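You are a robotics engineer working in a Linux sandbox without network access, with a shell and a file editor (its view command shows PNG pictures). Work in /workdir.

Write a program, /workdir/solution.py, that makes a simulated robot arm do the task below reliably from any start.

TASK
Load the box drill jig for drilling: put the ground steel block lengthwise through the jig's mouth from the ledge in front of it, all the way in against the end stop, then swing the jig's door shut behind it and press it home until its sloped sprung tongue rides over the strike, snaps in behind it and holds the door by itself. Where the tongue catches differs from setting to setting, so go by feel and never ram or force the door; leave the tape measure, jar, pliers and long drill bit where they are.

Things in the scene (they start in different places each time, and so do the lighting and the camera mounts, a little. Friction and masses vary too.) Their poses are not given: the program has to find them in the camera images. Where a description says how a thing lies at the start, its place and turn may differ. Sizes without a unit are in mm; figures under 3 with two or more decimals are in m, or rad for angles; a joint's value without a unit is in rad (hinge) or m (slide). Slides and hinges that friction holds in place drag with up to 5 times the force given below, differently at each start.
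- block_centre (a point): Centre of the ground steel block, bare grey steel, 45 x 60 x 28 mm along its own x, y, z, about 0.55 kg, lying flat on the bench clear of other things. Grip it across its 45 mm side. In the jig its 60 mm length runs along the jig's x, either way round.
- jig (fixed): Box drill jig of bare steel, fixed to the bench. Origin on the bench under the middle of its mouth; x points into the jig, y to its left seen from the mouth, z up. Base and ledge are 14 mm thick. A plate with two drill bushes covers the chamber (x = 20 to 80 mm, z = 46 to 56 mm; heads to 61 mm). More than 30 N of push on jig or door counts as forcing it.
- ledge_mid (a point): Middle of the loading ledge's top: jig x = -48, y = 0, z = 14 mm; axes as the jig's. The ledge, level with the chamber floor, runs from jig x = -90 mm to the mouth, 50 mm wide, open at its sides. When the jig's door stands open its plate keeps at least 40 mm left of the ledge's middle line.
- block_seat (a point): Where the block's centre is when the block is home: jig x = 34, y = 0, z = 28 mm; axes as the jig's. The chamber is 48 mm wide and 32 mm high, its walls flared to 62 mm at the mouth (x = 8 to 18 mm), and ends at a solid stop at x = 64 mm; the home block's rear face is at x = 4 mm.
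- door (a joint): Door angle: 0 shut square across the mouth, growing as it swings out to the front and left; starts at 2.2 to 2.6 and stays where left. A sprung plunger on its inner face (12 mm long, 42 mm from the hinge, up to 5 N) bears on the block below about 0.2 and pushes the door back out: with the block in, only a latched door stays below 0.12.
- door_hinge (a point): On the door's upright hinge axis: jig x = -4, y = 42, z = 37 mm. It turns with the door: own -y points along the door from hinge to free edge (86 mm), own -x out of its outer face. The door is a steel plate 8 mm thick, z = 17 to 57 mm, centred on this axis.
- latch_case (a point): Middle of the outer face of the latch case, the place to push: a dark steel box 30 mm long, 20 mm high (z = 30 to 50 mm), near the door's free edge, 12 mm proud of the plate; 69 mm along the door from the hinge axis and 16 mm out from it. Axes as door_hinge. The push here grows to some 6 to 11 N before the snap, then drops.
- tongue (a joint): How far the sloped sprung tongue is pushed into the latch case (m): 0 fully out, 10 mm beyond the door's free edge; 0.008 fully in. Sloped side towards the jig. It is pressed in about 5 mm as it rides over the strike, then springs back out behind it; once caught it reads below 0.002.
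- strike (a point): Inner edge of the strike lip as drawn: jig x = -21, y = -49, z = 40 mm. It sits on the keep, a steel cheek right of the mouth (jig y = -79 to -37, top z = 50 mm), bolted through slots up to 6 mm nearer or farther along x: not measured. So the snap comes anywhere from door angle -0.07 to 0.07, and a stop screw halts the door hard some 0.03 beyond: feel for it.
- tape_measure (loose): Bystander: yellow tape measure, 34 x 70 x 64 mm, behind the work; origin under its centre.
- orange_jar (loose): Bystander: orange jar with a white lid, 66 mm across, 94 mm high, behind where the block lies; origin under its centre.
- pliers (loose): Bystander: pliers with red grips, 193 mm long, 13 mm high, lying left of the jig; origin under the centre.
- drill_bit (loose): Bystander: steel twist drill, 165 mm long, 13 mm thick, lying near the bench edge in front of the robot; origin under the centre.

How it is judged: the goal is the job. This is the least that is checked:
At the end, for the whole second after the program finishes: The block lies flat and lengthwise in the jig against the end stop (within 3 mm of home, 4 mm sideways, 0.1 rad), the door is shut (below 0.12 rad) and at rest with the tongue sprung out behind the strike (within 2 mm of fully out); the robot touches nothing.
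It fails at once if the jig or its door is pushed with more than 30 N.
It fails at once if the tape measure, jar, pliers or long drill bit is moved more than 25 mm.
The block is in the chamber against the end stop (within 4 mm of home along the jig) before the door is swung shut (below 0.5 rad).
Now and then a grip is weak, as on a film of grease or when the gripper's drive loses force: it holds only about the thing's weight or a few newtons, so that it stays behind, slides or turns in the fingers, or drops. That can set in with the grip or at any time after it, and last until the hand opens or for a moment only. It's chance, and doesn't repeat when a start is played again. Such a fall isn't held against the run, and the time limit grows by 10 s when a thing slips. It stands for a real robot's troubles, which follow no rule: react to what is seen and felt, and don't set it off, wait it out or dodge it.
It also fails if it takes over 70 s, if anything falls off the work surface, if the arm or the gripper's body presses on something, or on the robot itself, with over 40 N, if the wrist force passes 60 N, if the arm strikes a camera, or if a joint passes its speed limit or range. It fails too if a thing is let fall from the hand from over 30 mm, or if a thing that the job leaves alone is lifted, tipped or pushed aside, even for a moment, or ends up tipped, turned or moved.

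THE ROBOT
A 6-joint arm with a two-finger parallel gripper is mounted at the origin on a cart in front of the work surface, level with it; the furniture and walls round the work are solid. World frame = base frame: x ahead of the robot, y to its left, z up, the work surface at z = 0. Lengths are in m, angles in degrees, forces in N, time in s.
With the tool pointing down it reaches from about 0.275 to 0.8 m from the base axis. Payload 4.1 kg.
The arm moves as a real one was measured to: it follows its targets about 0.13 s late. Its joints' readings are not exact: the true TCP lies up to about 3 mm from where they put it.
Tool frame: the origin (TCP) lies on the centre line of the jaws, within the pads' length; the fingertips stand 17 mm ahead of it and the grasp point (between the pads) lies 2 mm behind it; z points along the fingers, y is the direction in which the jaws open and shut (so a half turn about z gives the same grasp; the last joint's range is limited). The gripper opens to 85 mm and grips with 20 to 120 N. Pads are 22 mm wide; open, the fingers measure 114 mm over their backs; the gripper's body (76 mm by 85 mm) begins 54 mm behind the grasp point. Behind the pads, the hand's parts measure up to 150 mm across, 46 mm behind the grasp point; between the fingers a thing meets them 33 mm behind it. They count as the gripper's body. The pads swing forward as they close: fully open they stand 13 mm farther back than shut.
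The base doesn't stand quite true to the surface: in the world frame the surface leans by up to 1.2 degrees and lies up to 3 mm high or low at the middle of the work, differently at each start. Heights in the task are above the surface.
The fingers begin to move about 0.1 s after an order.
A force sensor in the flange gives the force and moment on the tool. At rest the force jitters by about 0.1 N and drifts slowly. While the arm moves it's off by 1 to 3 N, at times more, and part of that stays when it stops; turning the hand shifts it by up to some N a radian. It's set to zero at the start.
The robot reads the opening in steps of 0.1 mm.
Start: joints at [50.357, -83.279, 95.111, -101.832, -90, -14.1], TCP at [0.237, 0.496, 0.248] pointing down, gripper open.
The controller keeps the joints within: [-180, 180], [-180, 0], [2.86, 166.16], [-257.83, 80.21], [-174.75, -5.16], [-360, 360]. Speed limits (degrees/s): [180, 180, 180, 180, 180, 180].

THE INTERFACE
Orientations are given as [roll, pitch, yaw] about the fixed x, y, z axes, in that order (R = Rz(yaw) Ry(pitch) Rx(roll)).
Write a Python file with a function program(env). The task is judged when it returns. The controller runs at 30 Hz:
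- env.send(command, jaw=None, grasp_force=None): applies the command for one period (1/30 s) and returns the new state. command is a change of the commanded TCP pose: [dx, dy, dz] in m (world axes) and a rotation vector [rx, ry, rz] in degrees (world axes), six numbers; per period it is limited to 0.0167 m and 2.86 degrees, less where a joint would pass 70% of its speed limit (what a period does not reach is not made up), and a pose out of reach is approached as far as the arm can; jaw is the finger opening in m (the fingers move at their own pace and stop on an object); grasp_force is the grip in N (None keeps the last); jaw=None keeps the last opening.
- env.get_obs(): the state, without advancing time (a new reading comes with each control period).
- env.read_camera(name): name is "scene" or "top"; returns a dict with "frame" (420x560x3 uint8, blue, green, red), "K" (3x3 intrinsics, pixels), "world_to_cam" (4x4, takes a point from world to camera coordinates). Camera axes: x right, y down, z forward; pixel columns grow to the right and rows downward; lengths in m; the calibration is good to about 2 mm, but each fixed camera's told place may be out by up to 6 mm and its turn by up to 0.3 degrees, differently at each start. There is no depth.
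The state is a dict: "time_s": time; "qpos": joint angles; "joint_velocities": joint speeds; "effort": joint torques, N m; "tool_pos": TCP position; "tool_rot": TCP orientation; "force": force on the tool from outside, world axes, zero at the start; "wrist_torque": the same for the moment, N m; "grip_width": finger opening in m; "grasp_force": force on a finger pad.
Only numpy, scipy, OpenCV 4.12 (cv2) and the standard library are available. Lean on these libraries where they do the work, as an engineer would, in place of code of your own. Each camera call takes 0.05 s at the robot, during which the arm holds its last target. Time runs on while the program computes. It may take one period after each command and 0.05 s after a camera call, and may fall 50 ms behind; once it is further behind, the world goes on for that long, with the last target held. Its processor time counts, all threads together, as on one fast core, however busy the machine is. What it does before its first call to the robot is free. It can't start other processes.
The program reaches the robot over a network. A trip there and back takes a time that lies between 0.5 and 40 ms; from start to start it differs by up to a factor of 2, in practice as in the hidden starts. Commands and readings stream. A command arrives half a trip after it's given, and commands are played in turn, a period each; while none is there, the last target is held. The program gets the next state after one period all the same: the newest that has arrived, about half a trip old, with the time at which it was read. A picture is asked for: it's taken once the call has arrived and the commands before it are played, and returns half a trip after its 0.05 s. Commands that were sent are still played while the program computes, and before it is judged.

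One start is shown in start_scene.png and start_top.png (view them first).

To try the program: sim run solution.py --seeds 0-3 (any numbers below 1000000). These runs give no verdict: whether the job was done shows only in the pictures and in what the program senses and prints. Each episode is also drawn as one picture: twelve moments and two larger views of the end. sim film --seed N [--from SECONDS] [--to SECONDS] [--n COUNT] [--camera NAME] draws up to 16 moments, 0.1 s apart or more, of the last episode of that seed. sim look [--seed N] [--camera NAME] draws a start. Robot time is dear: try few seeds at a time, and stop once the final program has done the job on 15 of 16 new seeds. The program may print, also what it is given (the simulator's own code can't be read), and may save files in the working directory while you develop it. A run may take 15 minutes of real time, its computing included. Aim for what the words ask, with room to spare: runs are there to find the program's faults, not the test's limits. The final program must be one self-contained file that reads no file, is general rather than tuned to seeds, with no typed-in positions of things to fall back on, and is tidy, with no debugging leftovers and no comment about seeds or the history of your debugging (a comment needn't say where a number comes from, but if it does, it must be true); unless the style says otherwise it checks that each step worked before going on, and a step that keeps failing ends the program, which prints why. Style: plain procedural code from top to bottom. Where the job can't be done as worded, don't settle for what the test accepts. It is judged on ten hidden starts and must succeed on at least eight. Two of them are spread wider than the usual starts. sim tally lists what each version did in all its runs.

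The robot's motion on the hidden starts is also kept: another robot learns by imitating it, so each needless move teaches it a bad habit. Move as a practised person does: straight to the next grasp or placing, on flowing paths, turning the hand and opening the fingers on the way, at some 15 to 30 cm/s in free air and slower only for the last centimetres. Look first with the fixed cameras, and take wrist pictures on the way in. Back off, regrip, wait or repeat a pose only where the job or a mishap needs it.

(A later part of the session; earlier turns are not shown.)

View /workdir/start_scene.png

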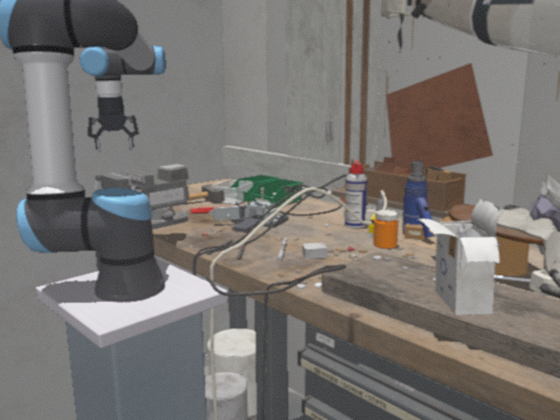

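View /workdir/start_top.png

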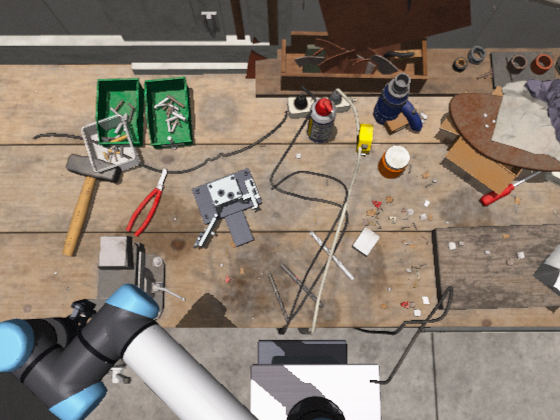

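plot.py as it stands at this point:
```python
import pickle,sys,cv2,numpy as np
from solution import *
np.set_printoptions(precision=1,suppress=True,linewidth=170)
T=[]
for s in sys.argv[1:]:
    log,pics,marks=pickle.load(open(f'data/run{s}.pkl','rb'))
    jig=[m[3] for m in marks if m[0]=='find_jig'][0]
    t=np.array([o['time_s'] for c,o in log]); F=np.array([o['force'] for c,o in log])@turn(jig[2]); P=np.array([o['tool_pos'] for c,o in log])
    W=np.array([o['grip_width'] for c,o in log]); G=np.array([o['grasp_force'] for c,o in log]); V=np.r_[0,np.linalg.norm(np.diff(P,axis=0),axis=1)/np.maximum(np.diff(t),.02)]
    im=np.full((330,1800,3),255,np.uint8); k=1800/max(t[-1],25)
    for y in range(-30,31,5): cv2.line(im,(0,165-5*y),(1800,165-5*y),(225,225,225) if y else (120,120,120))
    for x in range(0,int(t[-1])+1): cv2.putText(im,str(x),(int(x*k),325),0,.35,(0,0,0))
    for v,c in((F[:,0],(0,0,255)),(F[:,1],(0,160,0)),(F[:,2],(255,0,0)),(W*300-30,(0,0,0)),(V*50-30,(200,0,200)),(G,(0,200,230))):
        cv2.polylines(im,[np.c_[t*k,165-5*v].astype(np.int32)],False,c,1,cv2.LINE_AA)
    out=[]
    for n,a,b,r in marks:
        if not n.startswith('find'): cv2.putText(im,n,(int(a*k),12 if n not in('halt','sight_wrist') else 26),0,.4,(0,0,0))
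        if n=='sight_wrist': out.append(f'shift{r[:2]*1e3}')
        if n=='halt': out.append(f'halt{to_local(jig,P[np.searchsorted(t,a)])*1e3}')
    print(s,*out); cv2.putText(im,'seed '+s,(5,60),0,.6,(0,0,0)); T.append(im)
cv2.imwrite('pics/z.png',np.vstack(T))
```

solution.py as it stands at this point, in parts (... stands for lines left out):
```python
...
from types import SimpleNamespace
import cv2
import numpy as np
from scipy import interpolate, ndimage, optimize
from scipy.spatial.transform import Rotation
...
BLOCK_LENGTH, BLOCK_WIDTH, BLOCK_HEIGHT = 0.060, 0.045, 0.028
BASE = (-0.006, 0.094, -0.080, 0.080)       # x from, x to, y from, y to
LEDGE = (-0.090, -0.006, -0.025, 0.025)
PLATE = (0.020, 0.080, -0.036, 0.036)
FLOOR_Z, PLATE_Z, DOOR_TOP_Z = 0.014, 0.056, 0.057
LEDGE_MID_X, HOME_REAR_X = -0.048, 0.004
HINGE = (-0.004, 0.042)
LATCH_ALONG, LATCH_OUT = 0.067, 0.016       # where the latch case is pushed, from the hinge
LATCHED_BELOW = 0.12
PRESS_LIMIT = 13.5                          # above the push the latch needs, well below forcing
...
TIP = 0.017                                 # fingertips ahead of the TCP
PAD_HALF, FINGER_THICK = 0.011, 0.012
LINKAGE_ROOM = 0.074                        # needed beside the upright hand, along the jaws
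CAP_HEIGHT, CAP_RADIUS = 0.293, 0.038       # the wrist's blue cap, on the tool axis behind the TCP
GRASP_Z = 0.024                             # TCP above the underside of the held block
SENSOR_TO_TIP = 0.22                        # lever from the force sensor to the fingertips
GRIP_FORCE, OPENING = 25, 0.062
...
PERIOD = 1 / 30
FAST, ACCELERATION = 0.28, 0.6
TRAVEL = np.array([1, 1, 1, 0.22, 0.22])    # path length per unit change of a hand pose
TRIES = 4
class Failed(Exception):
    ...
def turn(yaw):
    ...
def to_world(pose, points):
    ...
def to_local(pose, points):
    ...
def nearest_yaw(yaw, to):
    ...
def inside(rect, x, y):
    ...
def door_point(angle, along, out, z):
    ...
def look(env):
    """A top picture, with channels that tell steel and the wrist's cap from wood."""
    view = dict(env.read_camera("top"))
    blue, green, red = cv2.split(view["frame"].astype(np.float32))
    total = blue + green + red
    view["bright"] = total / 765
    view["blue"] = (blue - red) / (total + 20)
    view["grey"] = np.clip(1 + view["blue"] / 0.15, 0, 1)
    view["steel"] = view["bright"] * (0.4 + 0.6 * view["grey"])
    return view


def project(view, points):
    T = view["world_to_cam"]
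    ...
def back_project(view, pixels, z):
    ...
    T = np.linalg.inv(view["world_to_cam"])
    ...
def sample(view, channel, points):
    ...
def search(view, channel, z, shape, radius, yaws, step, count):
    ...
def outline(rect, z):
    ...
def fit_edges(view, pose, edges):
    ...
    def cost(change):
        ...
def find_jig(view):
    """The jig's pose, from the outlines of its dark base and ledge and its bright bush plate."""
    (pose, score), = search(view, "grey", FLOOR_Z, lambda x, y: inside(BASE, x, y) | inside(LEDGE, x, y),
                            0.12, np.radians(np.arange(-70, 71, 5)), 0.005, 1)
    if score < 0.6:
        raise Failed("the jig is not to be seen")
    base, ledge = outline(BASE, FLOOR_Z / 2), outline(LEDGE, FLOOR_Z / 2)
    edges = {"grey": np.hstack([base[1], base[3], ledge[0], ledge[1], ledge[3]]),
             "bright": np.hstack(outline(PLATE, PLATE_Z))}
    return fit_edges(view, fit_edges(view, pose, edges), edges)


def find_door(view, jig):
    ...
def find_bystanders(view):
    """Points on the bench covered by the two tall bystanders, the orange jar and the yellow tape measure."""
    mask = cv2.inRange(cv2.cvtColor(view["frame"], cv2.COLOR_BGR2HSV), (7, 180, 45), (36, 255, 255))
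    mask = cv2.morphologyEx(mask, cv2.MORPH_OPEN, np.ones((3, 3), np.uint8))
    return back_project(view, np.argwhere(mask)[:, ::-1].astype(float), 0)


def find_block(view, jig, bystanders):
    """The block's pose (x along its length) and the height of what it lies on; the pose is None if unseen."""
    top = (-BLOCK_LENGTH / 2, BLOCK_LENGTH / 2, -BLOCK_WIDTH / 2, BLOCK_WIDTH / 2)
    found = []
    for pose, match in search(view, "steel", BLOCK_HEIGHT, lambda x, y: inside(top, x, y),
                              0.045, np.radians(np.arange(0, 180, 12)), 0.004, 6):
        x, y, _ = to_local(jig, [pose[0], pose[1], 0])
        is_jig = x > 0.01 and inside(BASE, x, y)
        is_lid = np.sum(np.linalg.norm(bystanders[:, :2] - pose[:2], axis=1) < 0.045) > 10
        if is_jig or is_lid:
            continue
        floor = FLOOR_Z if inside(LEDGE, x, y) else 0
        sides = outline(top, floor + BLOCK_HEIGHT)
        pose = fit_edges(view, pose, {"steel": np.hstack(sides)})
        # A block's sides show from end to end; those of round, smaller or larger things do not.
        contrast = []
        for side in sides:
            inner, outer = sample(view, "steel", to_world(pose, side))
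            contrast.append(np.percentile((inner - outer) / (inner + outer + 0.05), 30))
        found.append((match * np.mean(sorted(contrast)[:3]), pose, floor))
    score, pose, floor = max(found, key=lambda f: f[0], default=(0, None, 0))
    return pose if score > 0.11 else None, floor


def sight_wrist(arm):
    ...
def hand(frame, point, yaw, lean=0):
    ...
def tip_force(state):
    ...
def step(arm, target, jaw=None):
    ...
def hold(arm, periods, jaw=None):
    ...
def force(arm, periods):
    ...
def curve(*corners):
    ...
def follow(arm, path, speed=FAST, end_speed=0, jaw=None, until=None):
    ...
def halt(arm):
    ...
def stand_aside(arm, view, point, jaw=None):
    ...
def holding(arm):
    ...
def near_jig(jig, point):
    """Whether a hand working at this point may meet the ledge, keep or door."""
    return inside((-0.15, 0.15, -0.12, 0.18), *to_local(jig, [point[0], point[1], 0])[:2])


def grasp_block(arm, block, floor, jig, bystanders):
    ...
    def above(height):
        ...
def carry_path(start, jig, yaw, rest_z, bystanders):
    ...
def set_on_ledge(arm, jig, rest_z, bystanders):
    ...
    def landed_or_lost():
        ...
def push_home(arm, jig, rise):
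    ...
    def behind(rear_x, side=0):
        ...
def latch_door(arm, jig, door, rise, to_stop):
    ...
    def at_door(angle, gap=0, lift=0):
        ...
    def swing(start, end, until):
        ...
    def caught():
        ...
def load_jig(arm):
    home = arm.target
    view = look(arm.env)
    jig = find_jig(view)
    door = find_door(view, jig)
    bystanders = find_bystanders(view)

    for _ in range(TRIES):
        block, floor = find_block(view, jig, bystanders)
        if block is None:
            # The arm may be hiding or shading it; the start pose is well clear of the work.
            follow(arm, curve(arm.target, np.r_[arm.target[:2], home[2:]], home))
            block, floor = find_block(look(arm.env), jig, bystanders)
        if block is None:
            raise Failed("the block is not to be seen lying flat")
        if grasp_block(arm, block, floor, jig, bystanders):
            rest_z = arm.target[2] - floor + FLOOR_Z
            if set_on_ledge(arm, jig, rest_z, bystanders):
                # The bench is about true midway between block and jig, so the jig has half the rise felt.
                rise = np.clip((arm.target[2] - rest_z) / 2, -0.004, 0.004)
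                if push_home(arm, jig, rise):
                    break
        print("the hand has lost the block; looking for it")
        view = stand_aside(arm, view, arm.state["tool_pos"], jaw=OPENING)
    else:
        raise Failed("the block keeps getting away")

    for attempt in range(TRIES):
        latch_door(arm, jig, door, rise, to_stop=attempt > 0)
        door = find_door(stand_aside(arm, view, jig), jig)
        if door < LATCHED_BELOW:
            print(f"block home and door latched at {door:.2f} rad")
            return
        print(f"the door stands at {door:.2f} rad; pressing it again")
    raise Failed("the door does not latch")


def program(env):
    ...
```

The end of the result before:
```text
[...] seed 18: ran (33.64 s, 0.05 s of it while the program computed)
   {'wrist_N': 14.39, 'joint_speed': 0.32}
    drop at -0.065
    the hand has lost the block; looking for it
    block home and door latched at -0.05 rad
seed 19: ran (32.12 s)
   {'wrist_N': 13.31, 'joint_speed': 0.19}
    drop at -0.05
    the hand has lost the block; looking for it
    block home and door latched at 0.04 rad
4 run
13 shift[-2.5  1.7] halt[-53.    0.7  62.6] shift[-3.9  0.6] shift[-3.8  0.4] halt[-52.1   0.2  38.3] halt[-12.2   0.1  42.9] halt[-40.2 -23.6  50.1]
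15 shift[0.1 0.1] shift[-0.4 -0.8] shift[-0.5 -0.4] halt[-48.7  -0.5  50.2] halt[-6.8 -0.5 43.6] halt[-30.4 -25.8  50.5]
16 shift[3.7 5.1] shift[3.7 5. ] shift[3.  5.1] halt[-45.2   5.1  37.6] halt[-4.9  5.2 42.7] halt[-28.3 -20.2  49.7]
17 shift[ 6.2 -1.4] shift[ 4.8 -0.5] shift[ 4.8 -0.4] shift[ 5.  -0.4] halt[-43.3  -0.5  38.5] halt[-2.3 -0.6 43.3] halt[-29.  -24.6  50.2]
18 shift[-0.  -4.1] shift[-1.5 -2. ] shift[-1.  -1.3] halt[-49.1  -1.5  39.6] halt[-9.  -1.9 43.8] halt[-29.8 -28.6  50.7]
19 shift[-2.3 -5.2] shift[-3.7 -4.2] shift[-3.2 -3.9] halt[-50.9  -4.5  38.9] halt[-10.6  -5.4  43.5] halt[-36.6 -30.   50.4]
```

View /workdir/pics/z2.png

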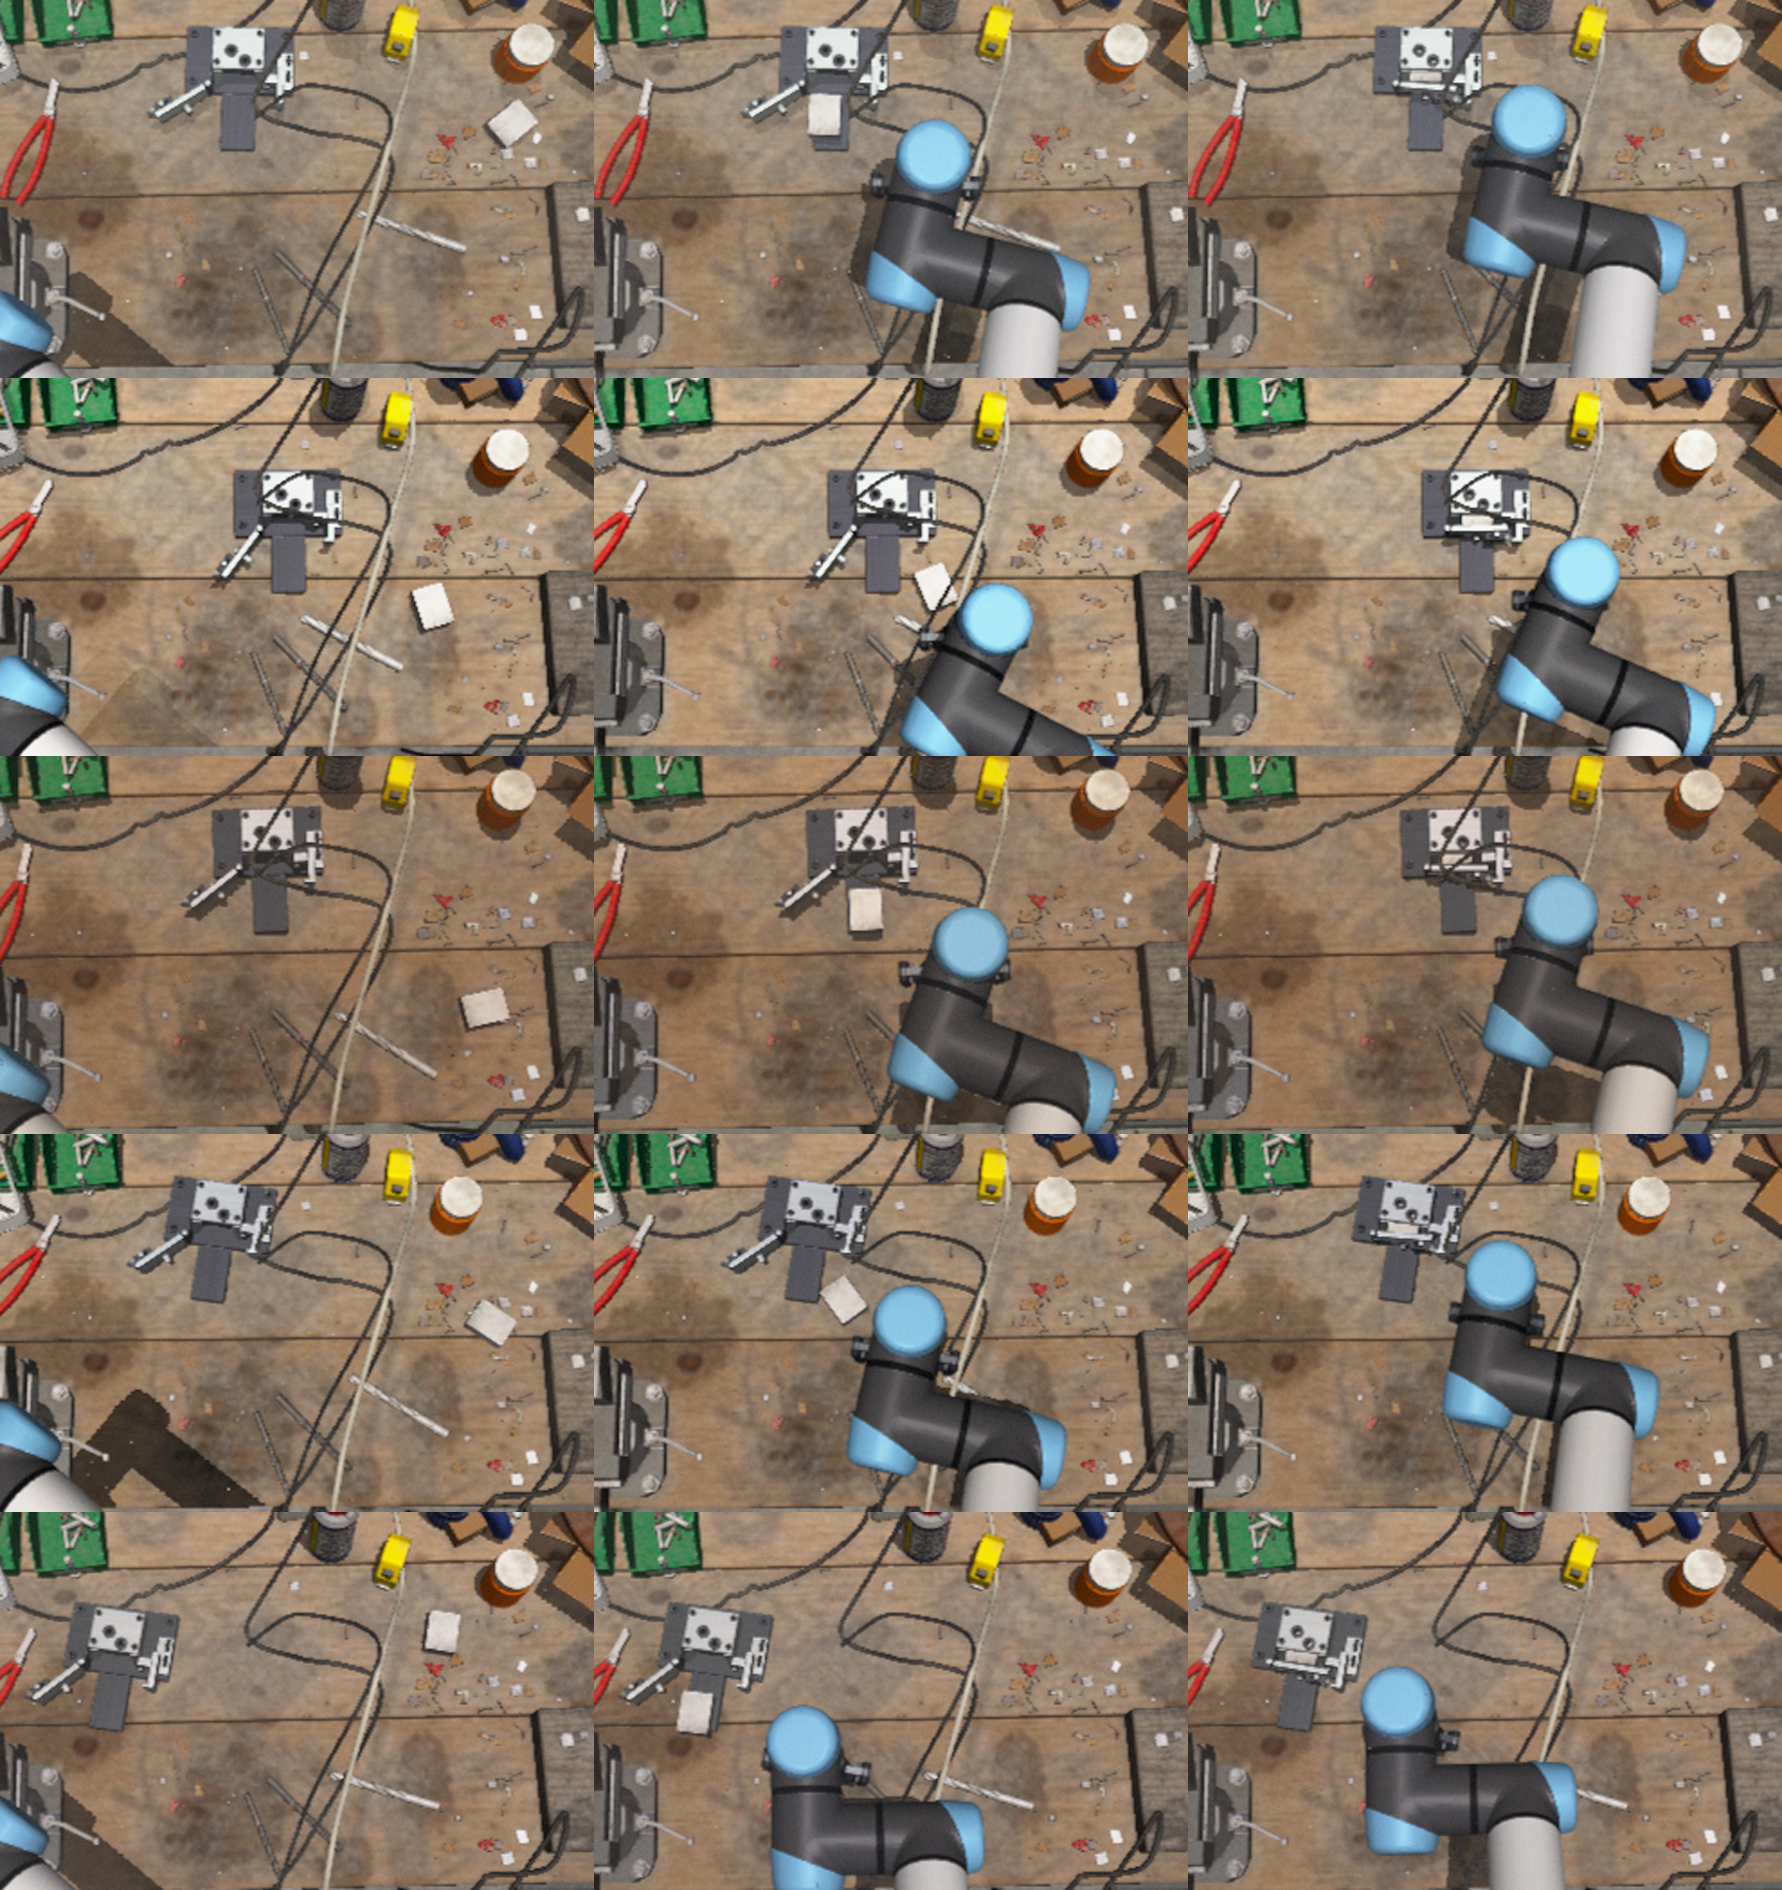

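```bash
cd /workdir; python3 plot.py 17 15 >/dev/null; cat > t6.py <<'E'
import pickle,glob,numpy as np,os
from solution import *
class E:
    def __init__(s,f): s.f=f
    def read_camera(s,n): return s.f
import sys
for s in sys.argv[1:]:
    p=pickle.load(open(f'data/run{s}.pkl','rb'))[1][0][1]
    v=look(E(p)); j=find_jig(v); B=find_bystanders(v); b,_=find_block(v,j,B)
    c=[(p,m) for p,m in search(v,'steel',.01,lambda x,y:(abs(x)<.0825)&(abs(y)<.0065),.09,np.radians(np.arange(0,180,3)),.003,6) if p[0]<.5 and -.2<p[1]<.1][0]
    L=to_local(b,to_world(c[0],np.linspace([-.0825,0,0],[.0825,0,0],60)))
    gap=lambda hx,hy:np.hypot(np.maximum(abs(L[:,0])-hx,0),np.maximum(abs(L[:,1])-hy,0)).min()-.0065
    print(s,c[0].round(2),round(c[1],2),'gap block %.0f fingers %.0f centre %.0f'%(gap(.03,.0225)*1e3,gap(.011,.046)*1e3,gap(0,0)*1e3))
E
python3 t6.py $(seq 0 19)
```

View /workdir/pics/z.png

```text
0 [ 0.36 -0.07  1.2 ] 0.63 gap block 193 fingers 206 centre 228
1 [ 0.36 -0.08  1.1 ] 0.67 gap block 158 fingers 134 centre 180
2 [ 0.42 -0.06  0.73] 0.6 gap block 173 fingers 165 centre 209
3 [ 0.36 -0.05  0.84] 0.63 gap block 106 fingers 84 centre 131
4 [ 0.4  -0.02  0.89] 0.6 gap block 154 fingers 146 centre 190
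5 [ 0.41 -0.06  1.78] 0.6 gap block 59 fingers 76 centre 94
6 [ 0.36 -0.09  1.36] 0.68 gap block 166 fingers 163 centre 203
7 [ 0.39 -0.04  1.31] 0.54 gap block 48 fingers 31 centre 77
8 [ 0.37 -0.08  1.26] 0.62 gap block 108 fingers 109 centre 146
9 [ 0.43 -0.02  1.52] 0.6 gap block 27 fingers 46 centre 58
10 [ 0.38 -0.08  1.15] 0.62 gap block 101 fingers 109 centre 139
11 [ 0.33 -0.02  2.88] 0.44 gap block 67 fingers 64 centre 103
12 [ 0.38 -0.05  0.84] 0.41 gap block 54 fingers 56 centre 91
13 [ 0.43 -0.12  1.2 ] 0.62 gap block 150 fingers 157 centre 187
14 [ 0.4  -0.04  0.94] 0.62 gap block 214 fingers 191 centre 238
15 [ 0.42 -0.09  1.05] 0.58 gap block 74 fingers 76 centre 111
16 [ 0.39 -0.03  1.1 ] 0.61 gap block 54 fingers 51 centre 91
17 [ 0.34 -0.08  0.99] 0.68 gap block 71 fingers 73 centre 108
18 [ 0.39 -0.08  1.05] 0.64 gap block 139 fingers 117 centre 164
19 [ 0.38 -0.08  1.26] 0.64 gap block 210 fingers 225 centre 242
```

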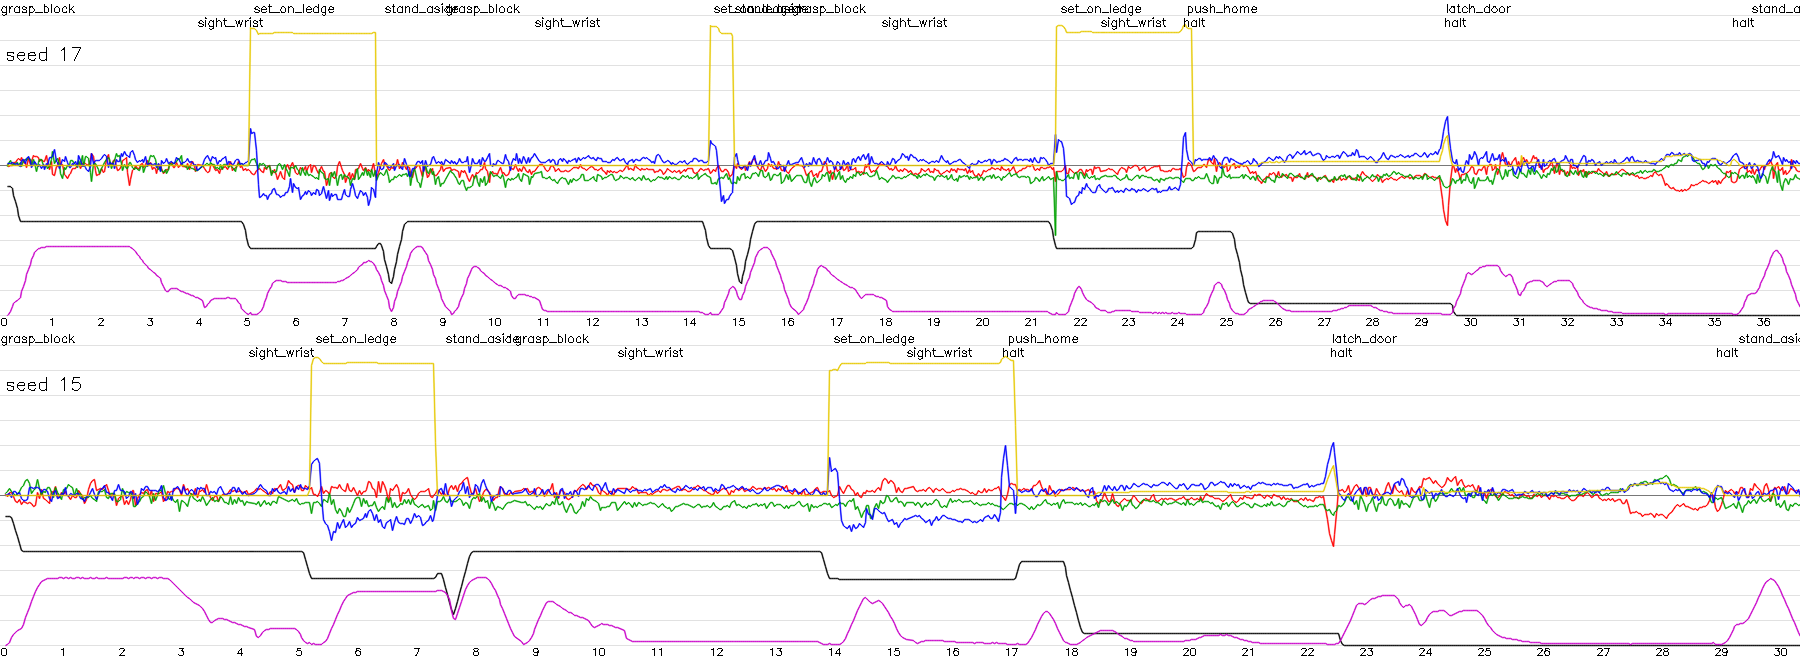

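```bash
cd /workdir; sed -i 's/inside((-0.15, 0.15, -0.12, 0.18)/inside((-0.15, 0.15, -0.135, 0.18)/' solution.py
sed 's/    score, pose, floor = max(found/    print(sorted([round(float(f[0]),2) for f in found])[::-1][:2],end=" ")\n    score, pose, floor = max(found/; s/    if score < 0.6:/    print(round(float(score),2),end=" ")\n    if score < 0.6:/' solution.py > dbg.py
python3 - <<'E'
import pickle,numpy as np
from dbg import *
class E:
    def __init__(s,f): s.f=f
    def read_camera(s,n): return s.f
for s in range(20):
    p=pickle.load(open(f'data/run{s}.pkl','rb'))[1][0][1]
    for g in ([1,1,1],[.6,.6,.6],[1.25,1.25,1.25],[.88,1,1.1],[1.1,1,.9]):
        q=dict(p); q['frame']=np.clip(p['frame']*np.array(g),0,255).astype(np.uint8)
        v=look(E(q)); j=find_jig(v); b,_=find_block(v,j,find_bystanders(v))
        if g==[1,1,1]: j0,b0=j,b
        elif b is None or np.abs(j-j0)[:2].max()>.0015 or np.abs(b-b0)[:2].max()>.002: print('BAD',end='')
        print('|',end=' ')
    print()
E
sed -n 215,300p solution.py
```

```text
0.86 [0.22, 0.02] | 0.86 [0.21, 0.02] | 0.86 [0.23, 0.02] | 0.9 [0.23, 0.08] | 0.68 [0.16, 0.02] | 
0.87 [0.29, 0.03] | 0.87 [0.28, 0.03] | 0.87 [0.31, 0.03] | 0.91 [0.25, 0.08] | 0.74 [0.25, 0.01] | 
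0.85 [0.23, 0.03] | 0.85 [0.22, 0.03] | 0.85 [0.24, 0.03] | 0.89 [0.24, 0.08] | 0.65 [0.19, 0.03] | 
0.84 [0.34, 0.05] | 0.84 [0.32, 0.05] | 0.84 [0.33, 0.05] | 0.9 [0.34, 0.07] | 0.56     arm.state = arm.env.get_obs()
    axis = Rotation.from_euler("xyz", arm.state["tool_rot"], degrees=True).apply([0, 0, 1])
    cap = (before + arm.state["tool_pos"]) / 2 - CAP_HEIGHT * axis
    bearings, radii = np.radians(np.arange(0, 360, 5)), np.arange(0.015, 0.060, 0.0005)
    spokes = np.stack([np.cos(bearings), np.sin(bearings), 0 * bearings], -1)
    blue = sample(view, "blue", cap + spokes[:, None] * radii[:, None])
    rim = spokes[:, :2] * radii[np.argmax(blue < 0.7 * np.median(blue[:, 0]), 1), None]
    fit = optimize.least_squares(lambda centre: np.linalg.norm(rim - centre, axis=1) - CAP_RADIUS,
                                 np.zeros(2), loss="soft_l1", f_scale=0.001)
    if np.median(np.abs(fit.fun)) > 0.003:
        raise Failed("the wrist's cap is not to be seen")
    return np.append(-fit.x, 0)


# ---------------------------------------------------------------- moving

def hand(frame, point, yaw, lean=0):
    """The hand pose with the TCP at a point given in the frame of a thing on the bench."""
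    return np.array([*to_world(frame, point), yaw, lean])


def tip_force(state):
    """The force on the upright hand's fingertips; its level part comes from the moment, which is far less noisy."""
    moment = state["wrist_torque"]
    return np.array([-moment[1] / SENSOR_TO_TIP, moment[0] / SENSOR_TO_TIP, state["force"][2]])


def step(arm, target, jaw=None):
    """Command one period's move to a hand pose."""
    old, new = (Rotation.from_euler("xz", [np.pi + pose[4], pose[3]]) for pose in (arm.target, target))
    command = [*(target - arm.target)[:3], *(new * old.inv()).as_rotvec(degrees=True)]
    arm.state = arm.env.send(command, jaw=jaw, grasp_force=GRIP_FORCE)
    arm.speed = np.linalg.norm((target - arm.target) * TRAVEL) / PERIOD
    arm.target = np.array(target)
    arm.forces.append(tip_force(arm.state))
    arm.pad_forces.append(arm.state["grasp_force"])


def hold(arm, periods, jaw=None):
    for _ in range(periods):
        step(arm, arm.target, jaw)


def force(arm, periods):
    """The force on the fingertips, averaged over the last periods."""
    return np.mean(arm.forces[-periods:], 0)


def curve(*corners):
    """Hand poses along a path that rounds off its corners."""
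    degree = min(2, len(corners) - 1)
    knots = np.pad(np.linspace(0, 1, len(corners) - degree + 1), degree, mode="edge")
    return interpolate.BSpline(knots, np.array(corners), degree)(np.linspace(0, 1, 200))


def follow(arm, path, speed=FAST, end_speed=0, jaw=None, until=None):
    """Run along a path no faster than speed (one figure, or one per pose); True if until() cut it short."""
    moves = np.diff(path, axis=0) * TRAVEL
    lengths = np.linalg.norm(moves, axis=1) + 1e-9
    bend = np.linalg.norm(np.diff(moves / lengths[:, None], axis=0), axis=1) / lengths[1:]
    limit = np.minimum(speed, np.r_[arm.speed, np.sqrt(2 * ACCELERATION / (bend + 1e-9)), end_speed]) ** 2
    gain = 2 * ACCELERATION * np.r_[0, np.cumsum(lengths)]
    speeding_up = gain + np.minimum.accumulate(limit - gain)
    slowing_down = np.minimum.accumulate((limit + gain)[::-1])[::-1] - gain
    speeds = np.sqrt(np.maximum(np.minimum(speeding_up, slowing_down), 1e-8))
    times = np.r_[0, np.cumsum(2 * lengths / (speeds[1:] + speeds[:-1]))]
    ticks = np.linspace(0, times[-1], int(times[-1] / PERIOD) + 2)[1:]
    for target in interpolate.make_interp_spline(times, path, k=1)(ticks):
        step(arm, target, jaw)
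        if until and until():
            return True
    return False


def halt(arm):
    """Stop at a contact: take back the travel by which the target runs ahead of the arm."""
    step(arm, np.r_[arm.state["tool_pos"], arm.target[3:]])
    arm.speed = 0


def stand_aside(arm, view, point, jaw=None):
    """Lift the hand off to the right of a point, so that the top camera sees it, and take a picture."""
    height = 0.12
    beside = project(view, np.array([point[0] - 0.06, point[1] - 0.15, BLOCK_HEIGHT]))
    x, y, _ = back_project(view, beside, height + CAP_HEIGHT)
    up = np.r_[arm.target[:2], height, arm.target[3], 0]
Traceback (most recent call last):
  File "<stdin>", line 10, in <module>
  File "/workdir/dbg.py", line 163, in find_jig
    raise Failed("the jig is not to be seen")
dbg.Failed: the jig is not to be seen
```

```bash
cd /workdir; python3 - <<'E'
s=open('solution.py').read()
s=s.replace('''    view["grey"] = np.clip(1 + view["blue"] / 0.15, 0, 1)
''','''    wood = np.percentile(view["blue"][::4, ::4], 25)
    view["grey"] = np.clip((view["blue"] - wood) / 0.14, 0, 1)
''')
open('solution.py','w').write(s)
E
sed 's/    score, pose, floor = max(found/    print(sorted([round(float(f[0]),2) for f in found])[::-1][:2],end=" ")\n    score, pose, floor = max(found/; s/    if score < 0.6:/    print(round(float(score),2),end=" ")\n    if score < 0.6:/' solution.py > dbg.py
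python3 - <<'E'
import pickle,numpy as np
from dbg import *
class E:
    def __init__(s,f): s.f=f
    def read_camera(s,n): return s.f
for s in range(20):
    log,pics,marks=pickle.load(open(f'data/run{s}.pkl','rb')); p=pics[0][1]
    j0=[m[3] for m in marks if m[0]=='find_jig'][0]; b0=[m[3] for m in marks if m[0]=='find_block'][0][0]
    for g in ([1,1,1],[.6,.6,.6],[1.25,1.25,1.25],[.88,1,1.1],[1.1,1,.9]):
        q=dict(p); q['frame']=np.clip(p['frame']*np.array(g[::-1]),0,255).astype(np.uint8)
        v=look(E(q)); j=find_jig(v); B=find_bystanders(v); b,_=find_block(v,j,B)
        if b is None or np.abs(j-j0)[:2].max()>.001 or np.abs(b-b0)[:2].max()>.002: print('BAD',end='')
        print(len(B),'|',end=' ')
    print()
E
```

```text
0.88 [0.24, 0.07] 614 | 0.88 [0.23, 0.07] 610 | 0.88 [0.25, 0.07] 616 | 0.88 [0.24, 0.07] 570 | 0.88 [0.23, 0.07] 984 | 
0.88 [0.3, 0.05] 616 | 0.88 [0.29, 0.05] 601 | 0.88 [0.32, 0.05] 626 | 0.88 [0.31, 0.06] 587 | 0.88 [0.3, 0.05] 993 | 
0.87 [0.24, 0.03] 595 | 0.87 [0.23, 0.06] 586 | 0.87 [0.26, 0.06] 597 | 0.87 [0.24, 0.06] 557 | 0.87 [0.24, 0.06] 883 | 
0.88 [0.37, 0.06] 576 | 0.88 [0.35, 0.05] 576 | 0.88 [0.37, 0.06] 574 | 0.88 [0.37, 0.06] 535 | 0.88 [0.36, 0.05] 802 | 
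0.88 [0.29, 0.02] 639 | 0.88 [0.28, 0.02] 583 | 0.88 [0.3, 0.02] 634 | 0.88 [0.3, 0.02] 598 | 0.88 [0.29, 0.02] 856 | 
0.86 [0.34, 0.03] 553 | 0.86 [0.33, 0.02] 334 | 0.87 [0.37, 0.04] 562 | 0.86 [0.35, 0.04] 519 | 0.87 [0.34, 0.02] 742 | 
0.86 [0.31, 0.04] 362 | 0.86 [0.3, 0.04] 379 | 0.87 [0.31, 0.04] 364 | 0.86 [0.31, 0.07] 265 | 0.86 [0.3, 0.04] 564 | 
0.89 [0.4, 0.1] 633 | 0.89 [0.38, 0.1] 329 | 0.89 [0.41, 0.11] 646 | 0.89 [0.4, 0.11] 561 | 0.89 [0.39, 0.1] 775 | 
0.9 [0.33, 0.11] 630 | 0.9 [0.32, 0.1] 636 | 0.9 [0.35, 0.11] 628 | 0.9 [0.34, 0.11] 579 | 0.9 [0.33, 0.1] 877 | 
0.88 [0.42, 0.05] 608 | 0.88 [0.4, 0.05] 547 | 0.88 [0.41, 0.06] 614 | 0.87 [0.42, 0.06] 577 | 0.88 [0.42, 0.05] 826 | 
0.88 [0.33, 0.09] 590 | 0.88 [0.32, 0.08] 590 | 0.88 [0.33, 0.09] 600 | 0.88 [0.34, 0.09] 565 | 0.89 [0.34, 0.08] 928 | 
0.91 [0.35, 0.12] 589 | 0.91 [0.33, 0.11] 586 | 0.91 [0.36, 0.12] 599 | 0.91 [0.35, 0.13] 571 | 0.91 [0.34, 0.12] 858 | 
0.88 [0.37, 0.07] 536 | 0.88 [0.36, 0.07] 467 | 0.88 [0.36, 0.07] 534 | 0.87 [0.37, 0.07] 515 | 0.89 [0.37, 0.07] 754 | 
0.86 [0.29, 0.03] 551 | 0.85 [0.28, 0.03] 552 | 0.85 [0.31, 0.02] 537 | 0.86 [0.3, 0.03] 393 | 0.85 [0.29, 0.03] 599 | 
0.87 [0.2, 0.02] 601 | 0.87 [0.19, 0.02] 597 | 0.87 [0.22, 0.02] 601 | 0.87 [0.2, 0.02] 555 | 0.87 [0.2, 0.02] 933 | 
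0.89 [0.37, 0.09] 317 | 0.89 [0.35, 0.09] 326 | 0.89 [0.37, 0.09] 295 | 0.89 [0.37, 0.09] 266 | 0.89 [0.37, 0.09] 521 | 
0.86 [0.38, 0.07] 587 | 0.86 [0.37, 0.06] 511 | 0.87 [0.37, 0.07] 583 | 0.86 [0.39, 0.07] 554 | 0.87 [0.39, 0.07] 759 | 
0.86 [0.34, 0.04] 578 | 0.86 [0.32, 0.03] 559 | 0.86 [0.35, 0.04] 578 | 0.86 [0.35, 0.04] 391 | 0.86 [0.34, 0.03] 757 | 
0.86 [0.26, 0.06] 565 | 0.86 [0.25, 0.06] 563 | 0.86 [0.27, 0.06] 564 | 0.86 [0.26, 0.06] 536 | 0.86 [0.26, 0.06] 902 | 
0.88 [0.3, 0.1] 588 | 0.88 [0.28, 0.09] 545 | 0.88 [0.31, 0.1] 588 | 0.88 [0.31, 0.1] 565 | 0.88 [0.29, 0.09] 715 |
```

```bash
cd /workdir; python3 - <<'E'
s=open('solution.py').read()
def rep(a,b):
    global s
    assert s.count(a)==1,a
    s=s.replace(a,b)
rep('''def find_block(view, jig, bystanders):
    """The block's pose (x along its length) and the height of what it lies on; the pose is None if unseen."""''',
'''def find_block(view, jig, bystanders, lost_at):
    """The block's pose (x along its length; None if unseen) and the height of what it lies on.

    Once the hand has lost it, it is only looked for near the point lost_at.
    """''')
rep('''        if is_jig or is_lid:''','''        too_far = lost_at is not None and np.linalg.norm(pose[:2] - lost_at[:2]) > 0.18
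        if is_jig or is_lid or too_far:''')
rep("find_block(view, jig, bystanders)\n","find_block(view, jig, bystanders, lost_at)\n")
rep("find_block(look(arm.env), jig, bystanders)","find_block(look(arm.env), jig, bystanders, lost_at)")
rep('''    bystanders = find_bystanders(view)

''','''    bystanders = find_bystanders(view)

    lost_at = None
''')
rep('''        view = stand_aside(arm, view, arm.state["tool_pos"], jaw=OPENING)''','''        lost_at = arm.state["tool_pos"]
        view = stand_aside(arm, view, lost_at, jaw=OPENING)''')
rep("np.radians(np.arange(0, 180, 12)), 0.004, 6)","np.radians(np.arange(0, 180, 12)), 0.004, 8)")
open('solution.py','w').write(s)
E
sim run solution.py --seeds 100-107 | tee f1.log | sed 's/peaks (.*)://' | grep -v printed:
```

```text
seed 100: ran (24.43 s, 0.06 s of it while the program computed)
   {'wrist_N': 15.64, 'joint_speed': 0.33}
    block home and door latched at -0.06 rad
seed 101: ran (23.69 s, 0.05 s of it while the program computed)
   {'wrist_N': 14.63, 'joint_speed': 0.34}
    block home and door latched at 0.04 rad
seed 102: ran (23.9 s, 0.07 s of it while the program computed)
   {'wrist_N': 14.84, 'joint_speed': 0.28}
    block home and door latched at -0.03 rad
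seed 103: ran (23.66 s)
   {'wrist_N': 13.9, 'joint_speed': 0.2}
    block home and door latched at -0.03 rad
seed 104: ran (28.93 s)
   {'wrist_N': 12.87, 'joint_speed': 0.21}
    the hand has lost the block; looking for it
    block home and door latched at 0.02 rad
seed 105: ran (24.44 s, 0.05 s of it while the program computed)
   {'wrist_N': 12.88, 'joint_speed': 0.32}
    block home and door latched at 0.03 rad
seed 106: ran (24.54 s)
   {'wrist_N': 12.86, 'joint_speed': 0.33}
    block home and door latched at -0.04 rad
seed 107: ran (24.07 s, 0.06 s of it while the program computed)
   {'wrist_N': 15.01, 'joint_speed': 0.23}
    block home and door latched at 0.00 rad
seed 100 drawn, picture: /workdir/pics/film_48_100.png
seed 101 drawn, picture: /workdir/pics/film_48_101.png
seed 102 drawn, picture: /workdir/pics/film_48_102.png
seed 103 drawn, picture: /workdir/pics/film_48_103.png
seed 104 drawn, picture: /workdir/pics/film_48_104.png
seed 105 drawn, picture: /workdir/pics/film_48_105.png
seed 106 drawn, picture: /workdir/pics/film_48_106.png
seed 107 drawn, picture: /workdir/pics/film_48_107.png
8 run
```

```bash
cd /workdir; sim run solution.py --seeds 108-115 | tee f2.log | sed 's/peaks (.*)://' | grep -v "printed:\|drawn"
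python3 - <<'E'
import re,cv2,numpy as np
F=re.findall(r'picture: (\S+)',open('f1.log').read()+open('f2.log').read())
T=[]
for f in F:
    im=cv2.imread(f); a=im[0:0]; t=cv2.resize(im[675+95:675+320,110:470],None,fx=1.4,fy=1.4,interpolation=cv2.INTER_CUBIC)
    cv2.putText(t,f[-7:-4],(5,20),0,.7,(0,255,255),2); T.append(t)
cv2.imwrite('pics/z.png',np.vstack([np.hstack(T[i:i+4]) for i in range(0,16,4)]))
E
sim tally
```

View /workdir/pics/z.png

```text
seed 108: ran (23.0 s, 0.06 s of it while the program computed)
   {'wrist_N': 16.54, 'joint_speed': 0.35}
    block home and door latched at 0.05 rad
seed 109: ran (26.42 s)
   {'wrist_N': 16.6, 'joint_speed': 0.21}
    block home and door latched at 0.00 rad
seed 110: ran (23.07 s, 0.07 s of it while the program computed)
   {'wrist_N': 17.92, 'joint_speed': 0.23}
    block home and door latched at 0.05 rad
seed 111: ran (24.72 s)
   {'wrist_N': 12.63, 'joint_speed': 0.34}
    block home and door latched at -0.03 rad
seed 112: ran (23.68 s)
   {'wrist_N': 13.62, 'joint_speed': 0.36}
    block home and door latched at 0.07 rad
seed 113: ran (22.67 s)
   {'wrist_N': 13.23, 'joint_speed': 0.19}
    block home and door latched at 0.02 rad
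seed 114: ran (28.77 s)
   {'wrist_N': 15.09, 'joint_speed': 0.34}
    the hand has lost the block; looking for it
    block home and door latched at 0.00 rad
seed 115: ran (23.18 s, 0.06 s of it while the program computed)
   {'wrist_N': 14.11, 'joint_speed': 0.23}
    block home and door latched at 0.07 rad
8 run
version 1, grab.py: 2 runs, on seeds 0-1; peak wrist force 0 N, highest fall 0 mm, largest shift of a thing to be left alone 0 mm
version 2, grab.py: 14 runs, on seeds 2-15; peak wrist force 0 N, highest fall 0 mm, largest shift of a thing to be left alone 0 mm
version 3, ex1.py: 2 runs, on seeds 0-1; peak wrist force 16 N, highest fall 0 mm, largest shift of a thing to be left alone 0 mm
version 4, dev.py: 2 runs, on seeds 0-1; peak wrist force 24 N, highest fall 0 mm, largest shift of a thing to be left alone 0 mm
version 5, dev.py: 6 runs, on seeds 2-7; peak wrist force 15 N, highest fall 0 mm, largest shift of a thing to be left alone 0 mm
version 6, dev.py: 4 runs, on seeds 8-11; peak wrist force 15 N, highest fall 0 mm, largest shift of a thing to be left alone 0 mm
version 7, dev.py: 4 runs, on seeds 12-15; peak wrist force 61 N, highest fall 30 mm, largest shift of a thing to be left alone 0 mm
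version 8, dev.py: 2 runs, on seeds 13,15; peak wrist force 14 N, highest fall 16 mm, largest shift of a thing to be left alone 0 mm
version 9, dev.py: 4 runs, on seeds 16-19; peak wrist force 15 N, highest fall 19 mm, largest shift of a thing to be left alone 0 mm
version 10, solution.py as it stands: 16 runs, on seeds 100-115; peak wrist force 18 N, highest fall 13 mm, largest shift of a thing to be left alone 0 mm
```

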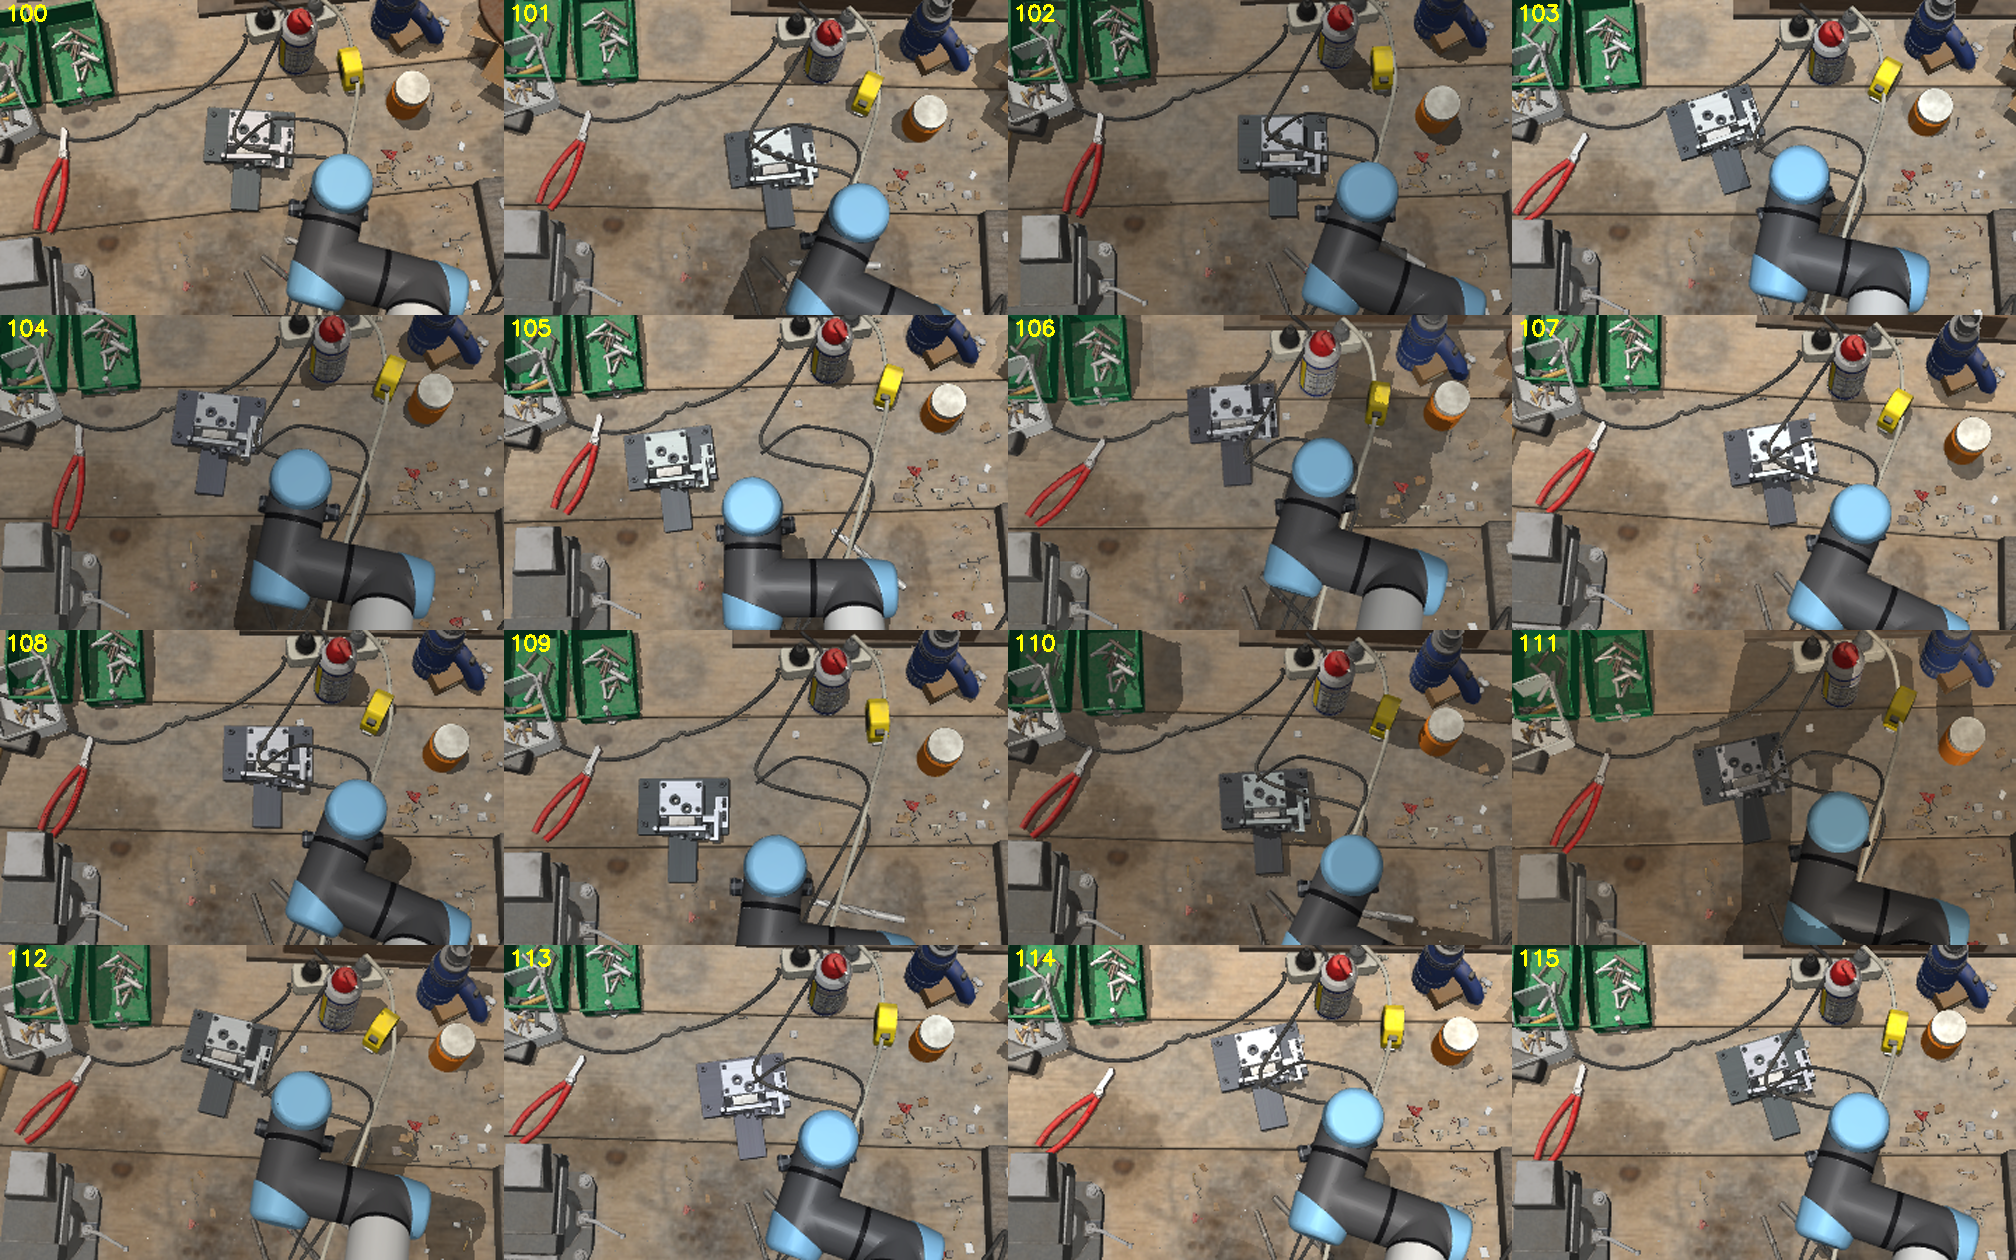

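```bash
cd /workdir; cat > t7.py <<'E'
import pickle,numpy as np,sys,time,importlib
S=importlib.import_module(sys.argv[1]); globals().update({k:getattr(S,k) for k in dir(S) if k[0]!='_'})
class E:
    def __init__(s,f): s.f=f
    def read_camera(s,n): return s.f
rng=np.random.default_rng(0); R={}
for s in range(20):
    log,pics,marks=pickle.load(open(f'data/run{s}.pkl','rb')); p=pics[0][1]
    j0=[m[3] for m in marks if m[0]=='find_jig'][0]; b0=[m[3] for m in marks if m[0]=='find_block'][0][0]
    for kind,at in(('full',b0),('edge',b0),('edge',b0),('edge',b0),('jig',j0),('jig',j0)):
        c=project(p,np.array([at[0],at[1],.028])); a=rng.uniform(0,6.28); y,x=np.mgrid[:420,:560]
        d=(x-c[0])*np.cos(a)+(y-c[1])*np.sin(a)+(40 if kind=='full' else rng.uniform(-10,10))
        m=np.clip(d,0,1)*(np.hypot(x-c[0],y-c[1])<70)
        q=dict(p); q['frame']=np.clip(p['frame']*(1-.55*m[...,None])+rng.normal(0,1.5,(420,560,3))*m[...,None],0,255).astype(np.uint8)
        v=look(E(q)); j=find_jig(v)
        if kind=='jig': r='ok' if np.abs((j-j0)*[1,1,.05]).max()<.0015 else 'off%.0f'%(np.abs((j-j0)*[1,1,.05]).max()*1e3)
        else:
            b,_=find_block(v,j,find_bystanders(v),None)
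            r='none' if b is None else 'ok' if np.abs(b-b0)[:2].max()<.004 and abs(nearest_yaw(b[2],b0[2])-b0[2])<.12 else 'wrong'
        R[kind,r]=R.get((kind,r),0)+1
print(sorted(R.items()))
E
python3 t7.py solution
```

```text
[(('edge', 'none'), 4), (('edge', 'ok'), 55), (('edge', 'wrong'), 1), (('full', 'ok'), 20), (('jig', 'ok'), 40)]
```

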